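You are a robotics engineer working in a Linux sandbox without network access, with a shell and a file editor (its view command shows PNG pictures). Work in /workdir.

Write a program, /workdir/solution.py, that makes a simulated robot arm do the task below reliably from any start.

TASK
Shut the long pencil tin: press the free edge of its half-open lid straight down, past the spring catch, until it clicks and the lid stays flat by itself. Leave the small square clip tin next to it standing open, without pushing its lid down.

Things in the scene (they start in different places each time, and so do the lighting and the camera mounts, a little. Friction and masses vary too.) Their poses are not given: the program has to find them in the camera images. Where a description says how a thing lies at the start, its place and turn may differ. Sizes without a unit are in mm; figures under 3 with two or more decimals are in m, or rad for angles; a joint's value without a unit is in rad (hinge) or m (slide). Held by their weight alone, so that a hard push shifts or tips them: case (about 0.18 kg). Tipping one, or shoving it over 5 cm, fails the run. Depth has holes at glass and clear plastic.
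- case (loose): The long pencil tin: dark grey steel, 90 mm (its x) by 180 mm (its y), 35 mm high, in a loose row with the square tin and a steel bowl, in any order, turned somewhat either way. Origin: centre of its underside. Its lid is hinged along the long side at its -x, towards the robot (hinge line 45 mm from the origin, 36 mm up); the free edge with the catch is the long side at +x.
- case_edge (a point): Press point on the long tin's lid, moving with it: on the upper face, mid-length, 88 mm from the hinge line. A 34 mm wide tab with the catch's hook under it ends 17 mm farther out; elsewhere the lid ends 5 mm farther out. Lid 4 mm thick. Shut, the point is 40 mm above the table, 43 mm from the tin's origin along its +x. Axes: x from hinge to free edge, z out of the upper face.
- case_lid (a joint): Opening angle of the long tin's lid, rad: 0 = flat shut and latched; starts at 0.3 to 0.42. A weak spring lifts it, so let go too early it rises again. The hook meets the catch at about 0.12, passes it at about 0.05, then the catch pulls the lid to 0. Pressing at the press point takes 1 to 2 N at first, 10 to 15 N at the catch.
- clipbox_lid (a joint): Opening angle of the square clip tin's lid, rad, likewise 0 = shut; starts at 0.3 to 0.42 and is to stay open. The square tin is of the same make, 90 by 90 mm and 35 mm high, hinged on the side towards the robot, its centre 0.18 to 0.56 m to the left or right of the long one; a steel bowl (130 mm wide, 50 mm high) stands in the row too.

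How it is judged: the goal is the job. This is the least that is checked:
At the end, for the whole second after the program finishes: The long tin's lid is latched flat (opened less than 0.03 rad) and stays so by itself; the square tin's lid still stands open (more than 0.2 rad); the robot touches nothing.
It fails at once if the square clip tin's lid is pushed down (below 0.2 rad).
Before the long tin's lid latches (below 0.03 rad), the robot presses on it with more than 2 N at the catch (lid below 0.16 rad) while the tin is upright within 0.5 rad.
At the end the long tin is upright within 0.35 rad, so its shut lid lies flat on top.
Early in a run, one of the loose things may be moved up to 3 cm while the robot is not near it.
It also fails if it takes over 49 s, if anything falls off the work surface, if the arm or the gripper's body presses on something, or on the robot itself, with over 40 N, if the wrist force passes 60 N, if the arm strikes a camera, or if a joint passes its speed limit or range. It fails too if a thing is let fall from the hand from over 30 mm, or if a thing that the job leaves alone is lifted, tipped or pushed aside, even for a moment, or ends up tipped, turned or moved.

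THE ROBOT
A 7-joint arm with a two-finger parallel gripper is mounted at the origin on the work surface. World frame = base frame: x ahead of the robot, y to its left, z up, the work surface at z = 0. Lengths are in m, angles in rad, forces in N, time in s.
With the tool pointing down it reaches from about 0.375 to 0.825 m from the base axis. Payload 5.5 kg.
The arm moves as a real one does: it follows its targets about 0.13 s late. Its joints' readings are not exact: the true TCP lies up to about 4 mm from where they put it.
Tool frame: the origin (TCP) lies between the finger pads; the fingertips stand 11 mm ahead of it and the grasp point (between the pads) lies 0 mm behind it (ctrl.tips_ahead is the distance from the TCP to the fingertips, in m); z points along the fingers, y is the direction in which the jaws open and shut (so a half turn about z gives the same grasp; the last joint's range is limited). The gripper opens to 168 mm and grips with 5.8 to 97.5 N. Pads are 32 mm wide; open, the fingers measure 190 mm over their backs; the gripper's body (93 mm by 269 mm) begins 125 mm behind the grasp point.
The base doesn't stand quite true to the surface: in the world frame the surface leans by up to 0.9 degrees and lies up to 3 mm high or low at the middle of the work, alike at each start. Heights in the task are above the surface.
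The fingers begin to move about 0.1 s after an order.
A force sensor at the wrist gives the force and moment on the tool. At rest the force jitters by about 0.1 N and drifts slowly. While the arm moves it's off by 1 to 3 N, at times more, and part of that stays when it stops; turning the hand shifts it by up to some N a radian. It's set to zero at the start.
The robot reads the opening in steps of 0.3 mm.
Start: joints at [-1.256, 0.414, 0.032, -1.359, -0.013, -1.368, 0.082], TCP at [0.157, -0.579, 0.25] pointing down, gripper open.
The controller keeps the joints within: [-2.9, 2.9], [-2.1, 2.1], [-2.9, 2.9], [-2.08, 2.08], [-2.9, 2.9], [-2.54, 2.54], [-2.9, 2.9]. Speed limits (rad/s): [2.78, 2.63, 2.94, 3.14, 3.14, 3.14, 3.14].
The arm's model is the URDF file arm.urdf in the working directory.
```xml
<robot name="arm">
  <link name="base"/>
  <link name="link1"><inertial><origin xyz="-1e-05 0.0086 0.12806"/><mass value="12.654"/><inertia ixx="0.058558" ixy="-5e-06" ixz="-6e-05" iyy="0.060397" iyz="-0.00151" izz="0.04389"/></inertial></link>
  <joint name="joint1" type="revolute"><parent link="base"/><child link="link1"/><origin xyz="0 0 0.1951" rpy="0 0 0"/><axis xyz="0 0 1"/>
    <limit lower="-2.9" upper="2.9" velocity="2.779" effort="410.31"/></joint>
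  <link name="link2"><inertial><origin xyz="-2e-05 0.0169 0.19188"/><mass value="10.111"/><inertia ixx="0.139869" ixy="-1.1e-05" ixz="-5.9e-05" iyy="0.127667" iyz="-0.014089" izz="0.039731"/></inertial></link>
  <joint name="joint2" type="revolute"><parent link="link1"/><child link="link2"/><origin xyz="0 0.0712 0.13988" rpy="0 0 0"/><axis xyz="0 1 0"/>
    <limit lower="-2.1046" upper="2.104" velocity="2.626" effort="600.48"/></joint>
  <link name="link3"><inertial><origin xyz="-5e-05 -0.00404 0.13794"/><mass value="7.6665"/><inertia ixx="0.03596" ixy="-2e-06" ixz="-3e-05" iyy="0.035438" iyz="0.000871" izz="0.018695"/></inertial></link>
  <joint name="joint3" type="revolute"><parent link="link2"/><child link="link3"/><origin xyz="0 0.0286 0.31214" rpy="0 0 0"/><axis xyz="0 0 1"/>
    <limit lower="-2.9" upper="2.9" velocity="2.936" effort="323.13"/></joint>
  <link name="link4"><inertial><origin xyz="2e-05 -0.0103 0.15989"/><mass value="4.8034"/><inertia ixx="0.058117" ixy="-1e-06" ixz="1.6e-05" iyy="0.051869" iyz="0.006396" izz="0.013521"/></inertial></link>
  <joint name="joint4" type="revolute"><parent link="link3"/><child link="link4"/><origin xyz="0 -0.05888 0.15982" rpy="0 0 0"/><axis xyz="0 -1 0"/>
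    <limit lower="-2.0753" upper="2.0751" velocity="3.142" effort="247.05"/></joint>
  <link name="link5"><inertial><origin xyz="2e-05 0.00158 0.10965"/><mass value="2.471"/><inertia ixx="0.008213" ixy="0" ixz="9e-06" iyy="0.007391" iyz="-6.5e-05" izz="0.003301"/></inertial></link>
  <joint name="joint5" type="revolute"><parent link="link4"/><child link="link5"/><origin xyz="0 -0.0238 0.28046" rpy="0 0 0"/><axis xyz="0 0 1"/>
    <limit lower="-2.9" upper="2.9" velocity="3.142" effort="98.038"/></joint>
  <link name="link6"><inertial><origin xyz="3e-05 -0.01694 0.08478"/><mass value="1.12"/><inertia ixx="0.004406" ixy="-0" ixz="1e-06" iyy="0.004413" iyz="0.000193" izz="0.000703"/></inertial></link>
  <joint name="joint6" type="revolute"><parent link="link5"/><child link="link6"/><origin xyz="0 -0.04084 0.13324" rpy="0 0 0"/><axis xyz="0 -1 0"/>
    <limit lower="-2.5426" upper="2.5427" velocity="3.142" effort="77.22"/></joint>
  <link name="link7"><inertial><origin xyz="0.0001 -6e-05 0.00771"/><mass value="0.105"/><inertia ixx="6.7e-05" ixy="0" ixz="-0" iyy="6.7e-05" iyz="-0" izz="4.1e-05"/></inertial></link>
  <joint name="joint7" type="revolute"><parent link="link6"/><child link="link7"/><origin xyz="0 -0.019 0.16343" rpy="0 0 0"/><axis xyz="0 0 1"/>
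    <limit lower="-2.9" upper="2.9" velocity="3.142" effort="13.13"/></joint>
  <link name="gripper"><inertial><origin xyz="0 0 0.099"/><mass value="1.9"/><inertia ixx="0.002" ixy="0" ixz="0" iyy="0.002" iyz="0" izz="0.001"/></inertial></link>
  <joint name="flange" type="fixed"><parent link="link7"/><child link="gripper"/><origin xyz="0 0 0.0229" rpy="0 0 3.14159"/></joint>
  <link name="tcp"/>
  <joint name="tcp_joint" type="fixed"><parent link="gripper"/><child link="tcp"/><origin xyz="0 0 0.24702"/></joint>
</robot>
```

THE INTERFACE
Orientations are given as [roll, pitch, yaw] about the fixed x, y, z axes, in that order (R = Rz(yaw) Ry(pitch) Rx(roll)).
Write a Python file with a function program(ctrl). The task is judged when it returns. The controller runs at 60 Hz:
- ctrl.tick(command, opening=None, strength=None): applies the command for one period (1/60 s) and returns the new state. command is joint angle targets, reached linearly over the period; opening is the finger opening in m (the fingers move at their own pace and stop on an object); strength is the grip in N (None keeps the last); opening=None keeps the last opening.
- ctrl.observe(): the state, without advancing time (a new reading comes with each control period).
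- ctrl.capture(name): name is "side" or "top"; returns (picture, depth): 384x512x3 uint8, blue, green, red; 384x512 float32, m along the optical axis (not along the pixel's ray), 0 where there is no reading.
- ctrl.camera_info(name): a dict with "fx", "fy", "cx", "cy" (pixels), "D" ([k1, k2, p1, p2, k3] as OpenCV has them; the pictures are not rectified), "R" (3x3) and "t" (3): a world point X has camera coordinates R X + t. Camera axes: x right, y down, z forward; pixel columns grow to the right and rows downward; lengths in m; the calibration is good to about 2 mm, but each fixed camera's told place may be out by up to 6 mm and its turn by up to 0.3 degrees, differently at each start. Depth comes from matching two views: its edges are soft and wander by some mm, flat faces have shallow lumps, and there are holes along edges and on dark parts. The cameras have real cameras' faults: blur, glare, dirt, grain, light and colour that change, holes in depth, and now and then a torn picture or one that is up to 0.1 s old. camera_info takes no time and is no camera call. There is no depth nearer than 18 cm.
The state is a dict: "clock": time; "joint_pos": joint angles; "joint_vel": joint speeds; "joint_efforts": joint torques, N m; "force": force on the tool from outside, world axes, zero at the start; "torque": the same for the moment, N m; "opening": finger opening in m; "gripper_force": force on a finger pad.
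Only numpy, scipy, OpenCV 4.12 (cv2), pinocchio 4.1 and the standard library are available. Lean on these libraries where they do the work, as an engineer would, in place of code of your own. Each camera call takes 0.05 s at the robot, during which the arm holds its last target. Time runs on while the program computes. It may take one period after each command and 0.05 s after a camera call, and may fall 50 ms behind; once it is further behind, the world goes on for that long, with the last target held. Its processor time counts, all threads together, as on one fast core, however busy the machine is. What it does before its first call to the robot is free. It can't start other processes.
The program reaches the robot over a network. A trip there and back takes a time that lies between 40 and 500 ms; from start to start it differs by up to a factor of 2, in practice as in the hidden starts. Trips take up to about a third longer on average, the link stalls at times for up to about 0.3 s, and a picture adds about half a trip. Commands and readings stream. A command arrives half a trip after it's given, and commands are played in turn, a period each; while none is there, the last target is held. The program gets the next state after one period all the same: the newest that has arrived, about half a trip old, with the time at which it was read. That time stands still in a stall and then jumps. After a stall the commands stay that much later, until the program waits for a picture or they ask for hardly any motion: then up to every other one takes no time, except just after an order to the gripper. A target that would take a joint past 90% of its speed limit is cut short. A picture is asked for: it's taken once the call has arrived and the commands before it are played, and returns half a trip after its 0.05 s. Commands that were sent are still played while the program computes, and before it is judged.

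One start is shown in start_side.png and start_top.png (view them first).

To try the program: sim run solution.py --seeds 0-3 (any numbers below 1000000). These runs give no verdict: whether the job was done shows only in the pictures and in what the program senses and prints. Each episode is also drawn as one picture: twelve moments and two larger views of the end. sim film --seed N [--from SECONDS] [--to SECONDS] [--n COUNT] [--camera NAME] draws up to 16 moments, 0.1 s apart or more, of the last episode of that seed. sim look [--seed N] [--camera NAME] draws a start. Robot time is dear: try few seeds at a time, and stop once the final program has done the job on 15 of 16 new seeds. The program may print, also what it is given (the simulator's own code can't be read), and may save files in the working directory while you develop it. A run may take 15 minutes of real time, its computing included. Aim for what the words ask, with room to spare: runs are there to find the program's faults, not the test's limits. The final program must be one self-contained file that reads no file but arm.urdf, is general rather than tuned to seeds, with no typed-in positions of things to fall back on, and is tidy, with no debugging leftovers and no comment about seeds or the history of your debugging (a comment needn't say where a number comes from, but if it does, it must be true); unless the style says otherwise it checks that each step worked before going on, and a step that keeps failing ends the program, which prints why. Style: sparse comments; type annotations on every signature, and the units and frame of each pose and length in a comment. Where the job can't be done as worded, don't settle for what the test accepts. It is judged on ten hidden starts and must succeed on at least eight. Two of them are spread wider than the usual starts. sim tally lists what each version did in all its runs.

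View /workdir/start_side.png

View /workdir/start_top.png

```bash
cd /workdir; ls -la; sim --help; sim run --help; nproc; python3 -c "import matplotlib; print(matplotlib.__version__)"
```

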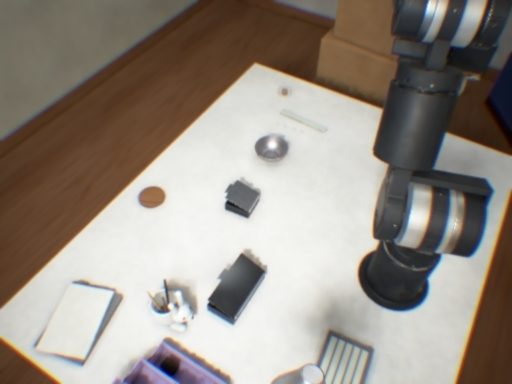

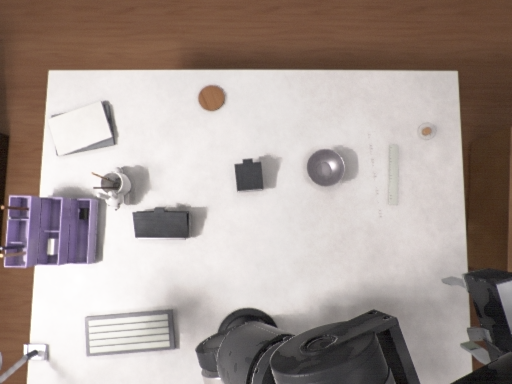

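```text
total 444
drwxr-xr-x  3 agent agent   4096 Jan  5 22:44 .
drwxr-xr-x 23 root  root    4096 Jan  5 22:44 ..
-rw-r--r--  1 agent agent   3487 Jan  1  1970 arm.urdf
drwxr-xr-x  2 agent agent   4096 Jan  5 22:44 pics
-rw-r--r--  1 agent agent 208859 Jan  1  1970 start_side.png
-rw-r--r--  1 agent agent 228894 Jan  1  1970 start_top.png
usage: sim [-h] {run,look,film,tally} ...

positional arguments:
  {run,look,film,tally}

options:
  -h, --help            show this help message and exit
usage: sim run [-h] [--seeds SEEDS] [--film] program

positional arguments:
  program

options:
  -h, --help     show this help message and exit
  --seeds SEEDS
  --film
4
Traceback (most recent call last):
  File "<string>", line 1, in <module>
    import matplotlib; print(matplotlib.__version__)
    ^^^^^^^^^^^^^^^^^
ModuleNotFoundError: No module named 'matplotlib'
```

```bash
cd /workdir; sim look --help; sim film --help; for s in 1 2 3; do sim look --seed $s; done; ls pics; sim tally
```

```text
usage: sim look [-h] [--seed SEED] [--camera CAMERA]

options:
  -h, --help       show this help message and exit
  --seed SEED
  --camera CAMERA
usage: sim film [-h] [--seed SEED] [--from START] [--to STOP] [--n N]
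                [--camera CAMERA]

options:
  -h, --help       show this help message and exit
  --seed SEED
  --from START
  --to STOP
  --n N
  --camera CAMERA
picture: /workdir/pics/look_1.png
picture: /workdir/pics/look_2.png
picture: /workdir/pics/look_3.png
look_1.png
look_2.png
look_3.png
no runs yet
```

View /workdir/pics/look_1.png

View /workdir/pics/look_2.png

View /workdir/pics/look_3.png

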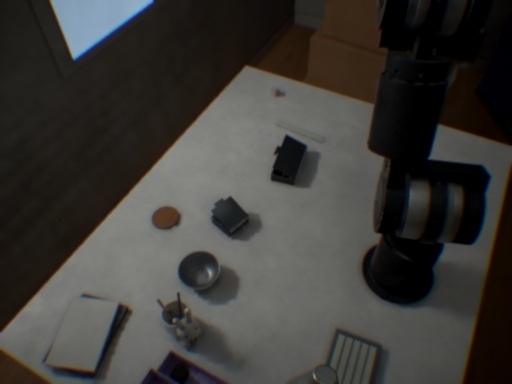

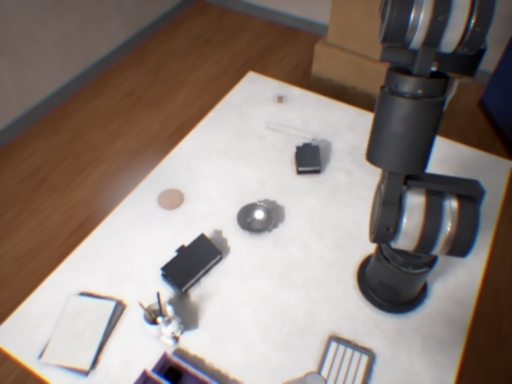

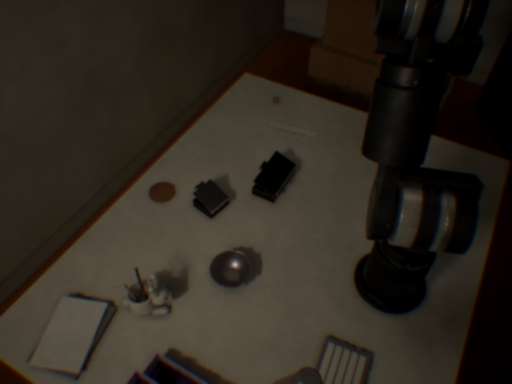

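```bash
cd /workdir; mkdir -p dev data; cat > dev/grab.py <<'E'
import numpy as np, pickle, time
def program(ctrl):
    d={'info':{n:ctrl.camera_info(n) for n in('top','side')},'top':[],'side':[]}
    s=ctrl.observe(); print(s, ctrl.tips_ahead)
    for i in range(3):
        for n in('top','side'):
            d[n].append(ctrl.capture(n))
    print(ctrl.observe()['clock'])
    f='data/g_%d.pkl'%(abs(d['info']['top']['t'][0])*1e7)
    pickle.dump(d,open(f,'wb')); print(f)
E
sim run dev/grab.py --seeds 0-7; ls data pics
```

```text
seed 0: ran (4.17 s)
  peaks (forces smoothed over 0.04 s; joint_speed as a share of its limit): {'wrist_N': 0.04, 'joint_speed': 0.0}
  printed:
    {'clock': 0.0, 'joint_pos': array([-1.25649686,  0.41456672,  0.03215626, -1.35974976, -0.01312374,
           -1.36840028,  0.08150277]), 'joint_vel': array([-2.00346155e-03, -7.71748726e-04, -1.79231234e-03,  4.03024359e-05,
            1.08672445e-03,  2.73454653e-03, -2.86110751e-05]), 'joint_efforts': array([-5.28241196e-01, -7.02989065e+01, -3.86591009e+00,  3.52831612e+01,
           -1.77424528e+00, -4.78364832e-02,  3.18537969e-02]), 'force': array([0., 0., 0.]), 'torque': array([-0.00376568, -0.00243578, -0.00566418]), 'gripper_force': 0.0, 'opening': 0.16777399999999998} 0.011
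    2.7333
    data/g_434574.pkl
seed 1: ran (4.48 s)
  peaks (forces smoothed over 0.04 s; joint_speed as a share of its limit): {'wrist_N': 0.04, 'joint_speed': 0.0}
  printed:
    {'clock': 0.0, 'joint_pos': array([-1.25649507,  0.41456837,  0.03215376, -1.35975154, -0.01312324,
           -1.36839554,  0.08149922]), 'joint_vel': array([-1.72112169e-03, -5.47065608e-05,  1.89135955e-03,  1.71061123e-03,
            1.32908689e-03,  1.26898221e-03,  5.24544182e-04]), 'joint_efforts': array([-5.23600619e-01, -7.02643762e+01, -3.84931011e+00,  3.53242657e+01,
           -1.74348612e+00, -3.45744288e-02,  3.13131453e-02]), 'force': array([0., 0., 0.]), 'torque': array([ 0.00558947, -0.01278844,  0.00378359]), 'gripper_force': 0.0, 'opening': 0.16777399999999998} 0.011
    2.975
    data/g_219727.pkl
seed 2: ran (5.13 s)
  peaks (forces smoothed over 0.04 s; joint_speed as a share of its limit): {'wrist_N': 0.04, 'joint_speed': 0.0}
  printed:
    {'clock': 0.0, 'joint_pos': array([-1.25649265,  0.41456843,  0.03215492, -1.35974993, -0.01312519,
           -1.3683941 ,  0.08150042]), 'joint_vel': array([ 1.13089720e-03,  7.15647722e-04,  9.63794454e-04, -1.36729031e-03,
            1.09073944e-03,  2.83813667e-04, -7.22876132e-05]), 'joint_efforts': array([-5.28864136e-01, -7.02960711e+01, -3.90091838e+00,  3.52827846e+01,
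           -1.76478533e+00, -4.54929609e-02, -5.49618173e-03]), 'force': array([0., 0., 0.]), 'torque': array([ 0.00140769,  0.007344  , -0.00399982]), 'gripper_force': 0.0, 'opening': 0.16777399999999998} 0.011
    3.6167
    data/g_543550.pkl
seed 3: ran (4.78 s)
  peaks (forces smoothed over 0.04 s; joint_speed as a share of its limit): {'wrist_N': 0.04, 'joint_speed': 0.0}
  printed:
    {'clock': 0.0, 'joint_pos': array([-1.25649439,  0.41456811,  0.03215312, -1.35975013, -0.01312082,
           -1.36839648,  0.08150098]), 'joint_vel': array([ 0.00012306,  0.00109671, -0.00057431, -0.00091775,  0.00015532,
           -0.00137137, -0.00032408]), 'joint_efforts': array([-4.93806881e-01, -7.02813255e+01, -3.88289049e+00,  3.52512497e+01,
           -1.76568306e+00, -2.54507083e-02,  3.85197665e-02]), 'force': array([0., 0., 0.]), 'torque': array([-0.00372003, -0.00517152, -0.00790815]), 'gripper_force': 0.0, 'opening': 0.16777399999999998} 0.011
    3.3
    data/g_323368.pkl
seed 4: ran (4.04 s)
  peaks (forces smoothed over 0.04 s; joint_speed as a share of its limit): {'wrist_N': 0.04, 'joint_speed': 0.0}
  printed:
    {'clock': 0.0, 'joint_pos': array([-1.25649464,  0.41456844,  0.03215441, -1.35974869, -0.01312286,
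           -1.3683966 ,  0.08149709]), 'joint_vel': array([-0.00063093, -0.00082952, -0.00107968,  0.00049566,  0.00089583,
           -0.00058335, -0.00032908]), 'joint_efforts': array([-5.16472339e-01, -7.03240167e+01, -3.89550898e+00,  3.52891170e+01,
           -1.78139132e+00, -3.45238811e-05, -1.38611425e-02]), 'force': array([0., 0., 0.]), 'torque': array([ 0.01468873, -0.01055006,  0.01577402]), 'gripper_force': 0.0, 'opening': 0.16777399999999998} 0.011
    2.625
    data/g_332503.pkl
seed 5: ran (4.23 s)
  peaks (forces smoothed over 0.04 s; joint_speed as a share of its limit): {'wrist_N': 0.04, 'joint_speed': 0.0}
  printed:
    {'clock': 0.0, 'joint_pos': array([-1.25649426,  0.41456654,  0.03215394, -1.35975287, -0.01312252,
           -1.36839886,  0.08149654]), 'joint_vel': array([-1.01970612e-03, -1.68361188e-03,  3.93850452e-04,  1.02040052e-05,
            1.00637843e-03, -2.63173304e-03, -1.44851673e-03]), 'joint_efforts': array([-5.02069837e-01, -7.03324035e+01, -3.86386141e+00,  3.52353556e+01,
           -1.78762239e+00, -5.40685048e-02,  4.59450902e-02]), 'force': array([0., 0., 0.]), 'torque': array([-0.00124137,  0.00332275,  0.0053264 ]), 'gripper_force': 0.0, 'opening': 0.16777399999999998} 0.011
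    2.775
    data/g_362109.pkl
seed 6: ran (4.88 s)
  peaks (forces smoothed over 0.04 s; joint_speed as a share of its limit): {'wrist_N': 0.04, 'joint_speed': 0.0}
  printed:
    {'clock': 0.0, 'joint_pos': array([-1.25649702,  0.41456625,  0.03215388, -1.3597509 , -0.01312579,
           -1.36839441,  0.08149965]), 'joint_vel': array([ 5.45928973e-05, -9.80665905e-04, -8.09414518e-04,  6.38475551e-04,
            5.48293759e-04, -7.01309491e-04, -1.46234169e-04]), 'joint_efforts': array([-4.87188968e-01, -7.02661656e+01, -3.86443645e+00,  3.52893556e+01,
           -1.80288045e+00, -2.77931894e-02,  7.20476328e-03]), 'force': array([0., 0., 0.]), 'torque': array([0.00646222, 0.00235167, 0.00299722]), 'gripper_force': 0.0, 'opening': 0.16777399999999998} 0.011
    3.35
    data/g_559635.pkl
seed 7: ran (4.05 s)
  peaks (forces smoothed over 0.04 s; joint_speed as a share of its limit): {'wrist_N': 0.04, 'joint_speed': 0.0}
  printed:
    {'clock': 0.0, 'joint_pos': array([-1.25649637,  0.41456851,  0.03215349, -1.35975356, -0.01312285,
           -1.36839828,  0.08149955]), 'joint_vel': array([ 1.47114025e-05,  1.97362880e-04,  1.39118028e-03, -1.06623551e-03,
            8.66808036e-04,  5.58774572e-04, -1.05211002e-03]), 'joint_efforts': array([-4.57388447e-01, -7.03200146e+01, -3.92186567e+00,  3.53213098e+01,
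           -1.78393018e+00, -8.49600747e-02,  3.43917009e-02]), 'force': array([0., 0., 0.]), 'torque': array([-0.00788826,  0.00528265,  0.01431103]), 'gripper_force': 0.0, 'opening': 0.16777399999999998} 0.011
    2.6167
    data/g_376029.pkl
8 run
data:
g_219727.pkl
g_323368.pkl
g_332503.pkl
g_362109.pkl
g_376029.pkl
g_434574.pkl
g_543550.pkl
g_559635.pkl

pics:
look_1.png
look_2.png
look_3.png
```

```bash
cd /workdir; i=0; for n in 434574 219727 543550 323368 332503 362109 559635 376029; do [ -f data/g_$n.pkl ] && mv data/g_$n.pkl data/s$i.pkl; i=$((i+1)); done
cat > dev/v1.py <<'E'
import numpy as np,cv2,pickle
np.set_printoptions(precision=4,suppress=True)
rows=[]
for s in range(8):
    d=pickle.load(open(f'data/s{s}.pkl','rb'))
    if s<2:
        for n in d['info']:
            I=d['info'][n];print(n,I,-np.array(I['R']).T@I['t'])
    I=d['info']['top'];im,dep=d['top'][0]
    K=np.array([[I['fx'],0,I['cx']],[0,I['fy'],I['cy']],[0,0,1]])
    uv=np.stack(np.meshgrid(np.arange(512.),np.arange(384.)),-1).reshape(-1,1,2)
    r=np.c_[cv2.undistortPoints(uv,K,np.array(I['D']))[:,0],np.ones(len(uv))]
    P=((r*dep.reshape(-1,1)-I['t'])@np.array(I['R'])).reshape(384,512,3)
    h=cv2.applyColorMap(np.clip((P[...,2]+.02)/.11*255,0,255).astype('u1'),cv2.COLORMAP_TURBO);h[dep==0]=0
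    rows.append(np.hstack([im[60:300,30:480],h[60:300,30:480]]))
cv2.imwrite('pics/a.png',np.hstack([np.vstack(rows[:4]),np.vstack(rows[4:])]))
E
python3 dev/v1.py
```

View /workdir/pics/a.png

```text
top {'fx': 348.56, 'fy': 348.12800000000004, 'cx': 259.38800000000003, 'cy': 192.5, 'D': array([-0.0547,  0.0589, -0.0007,  0.0007, -0.0194]), 'R': array([[-0.0073, -1.    ,  0.0008],
       [-0.9906,  0.0072, -0.1367],
       [ 0.1367, -0.0018, -0.9906]]), 't': array([-0.0435,  0.5192,  1.1413])} [ 0.358  -0.0451  1.2016]
side {'fx': 431.68000000000006, 'fy': 431.68000000000006, 'cx': 255.5, 'cy': 191.5, 'D': array([0., 0., 0., 0., 0.]), 'R': array([[-0.8651, -0.5016,  0.0054],
       [-0.3896,  0.665 , -0.6371],
       [ 0.316 , -0.5533, -0.7707]]), 't': array([0.4207, 0.2724, 1.3172])} [0.0539 0.7587 1.1864]
top {'fx': 348.56, 'fy': 348.12800000000004, 'cx': 259.38800000000003, 'cy': 192.5, 'D': array([-0.0547,  0.0589, -0.0007,  0.0007, -0.0194]), 'R': array([[-0.02  , -0.9998, -0.0047],
       [-0.9891,  0.0204, -0.1456],
       [ 0.1457,  0.0017, -0.9893]]), 't': array([-0.022 ,  0.5154,  1.16  ])} [ 0.3404 -0.0345  1.2225]
side {'fx': 431.68000000000006, 'fy': 431.68000000000006, 'cx': 255.5, 'cy': 191.5, 'D': array([0., 0., 0., 0., 0.]), 'R': array([[-0.8822, -0.4704, -0.0205],
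       [-0.3525,  0.6887, -0.6336],
       [ 0.3122, -0.5517, -0.7734]]), 't': array([0.4353, 0.2473, 1.3386])} [0.0533 0.773  1.2009]
```

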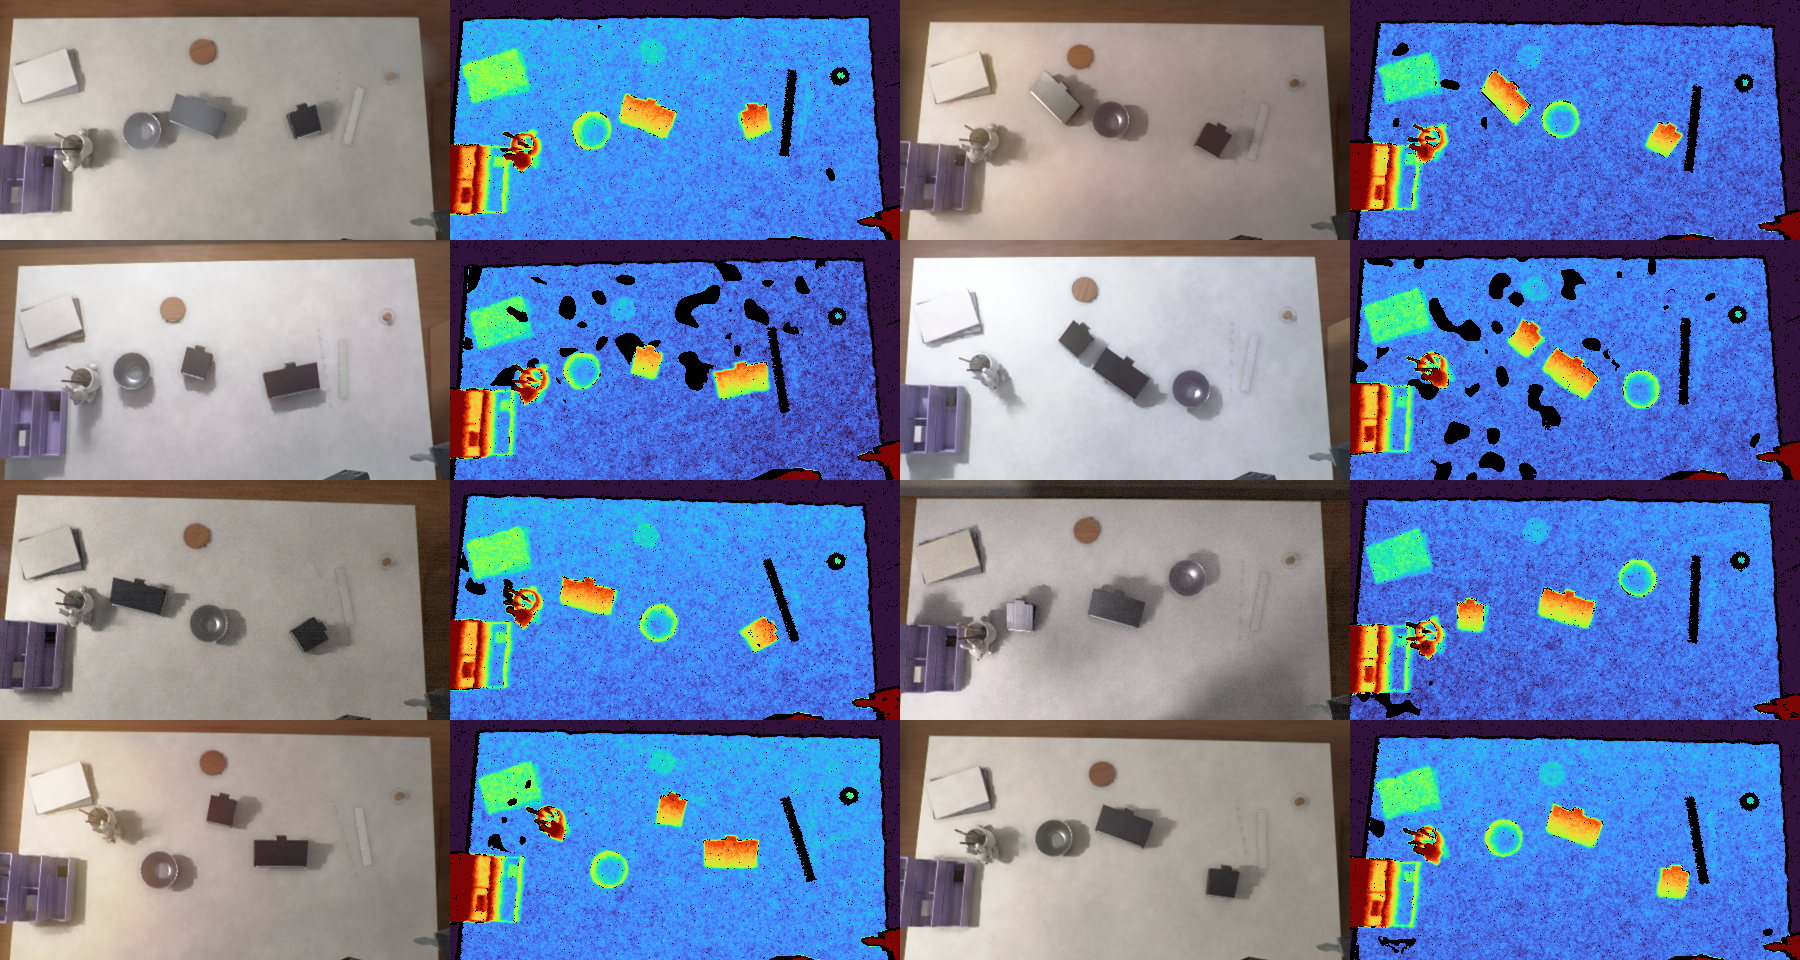

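```bash
cd /workdir; cat > dev/v2.py <<'E'
import numpy as np,cv2,pickle
np.set_printoptions(precision=4,suppress=True)
rows=[]
for s in range(8):
    d=pickle.load(open(f'data/s{s}.pkl','rb'));row=[]
    for n in('top','side'):
        I=d['info'][n]
        K=np.array([[I['fx'],0,I['cx']],[0,I['fy'],I['cy']],[0,0,1]])
        uv=np.stack(np.meshgrid(np.arange(512.),np.arange(384.)),-1).reshape(-1,1,2)
        r=np.c_[cv2.undistortPoints(uv,K,np.array(I['D']))[:,0],np.ones(len(uv))]
        for k in(1,0):
            im,dep=d[n][k]
            P=((r*dep.reshape(-1,1)-I['t'])@np.array(I['R']))
            m=(dep.ravel()>0)&(abs(P[:,2])<.025)&(P[:,0]>.3)&(P[:,0]<.85)&(abs(P[:,1])<.5)
            Q=P[m]
            for _ in range(4):
                A=np.c_[Q[:,0]-.55,Q[:,1],np.ones(len(Q))];c=np.linalg.lstsq(A,Q[:,2],rcond=None)[0];e=Q[:,2]-A@c;Q=Q[abs(e)<2.5*e.std()]
            print(s,n,c,e.std().round(4))
        P=P.reshape(384,512,3)
        h=cv2.applyColorMap(np.clip((P[...,2]+.02)/.11*255,0,255).astype('u1'),cv2.COLORMAP_TURBO);h[dep==0]=0
    rows.append(np.hstack([im[100:350,60:400],h[100:350,60:400]]))
cv2.imwrite('pics/a.png',np.hstack([np.vstack(rows[:4]),np.vstack(rows[4:])]))
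E
python3 dev/v2.py
```

View /workdir/pics/a.png

```text
0 top [0.0073 0.0022 0.0011] 0.0034
0 top [0.0072 0.0028 0.0013] 0.0034
0 side [ 0.0034  0.0034 -0.0044] 0.0036
0 side [ 0.0047  0.0022 -0.0043] 0.0036
1 top [ 0.0062  0.0065 -0.0048] 0.0036
1 top [ 0.0068  0.0067 -0.0049] 0.0036
1 side [ 0.0044  0.     -0.006 ] 0.0037
1 side [ 0.0058  0.0008 -0.0061] 0.0037
2 top [0.0106 0.0015 0.0001] 0.0035
2 top [ 0.0102  0.0016 -0.0001] 0.0036
2 side [ 0.0136  0.0032 -0.0038] 0.0038
2 side [ 0.0138  0.0023 -0.0036] 0.0037
3 top [ 0.0068 -0.0022  0.0012] 0.0035
3 top [ 0.0073 -0.002   0.0011] 0.0035
3 side [ 0.0093 -0.005  -0.0013] 0.0036
3 side [ 0.009  -0.004  -0.0015] 0.0036
4 top [ 0.007   0.001  -0.0044] 0.0036
4 top [ 0.0071  0.0007 -0.0046] 0.0035
4 side [ 0.0068  0.0033 -0.0126] 0.0036
4 side [ 0.0058  0.0034 -0.0125] 0.0037
5 top [ 0.0069  0.0007 -0.0033] 0.0035
5 top [ 0.0074  0.001  -0.0032] 0.0035
5 side [ 0.0087  0.0032 -0.002 ] 0.0036
5 side [ 0.0096  0.0035 -0.0016] 0.0037
6 top [ 0.0087 -0.0038 -0.0046] 0.0035
6 top [ 0.0084 -0.0034 -0.0046] 0.0035
6 side [ 0.012  -0.0002  0.0002] 0.0036
6 side [ 0.012  -0.0009 -0.    ] 0.0036
7 top [ 0.011   0.0004 -0.0013] 0.0034
7 top [ 0.0114  0.0007 -0.0014] 0.0035
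7 side [ 0.0074  0.0005 -0.0025] 0.0036
7 side [ 0.0078 -0.0002 -0.0023] 0.0037
```

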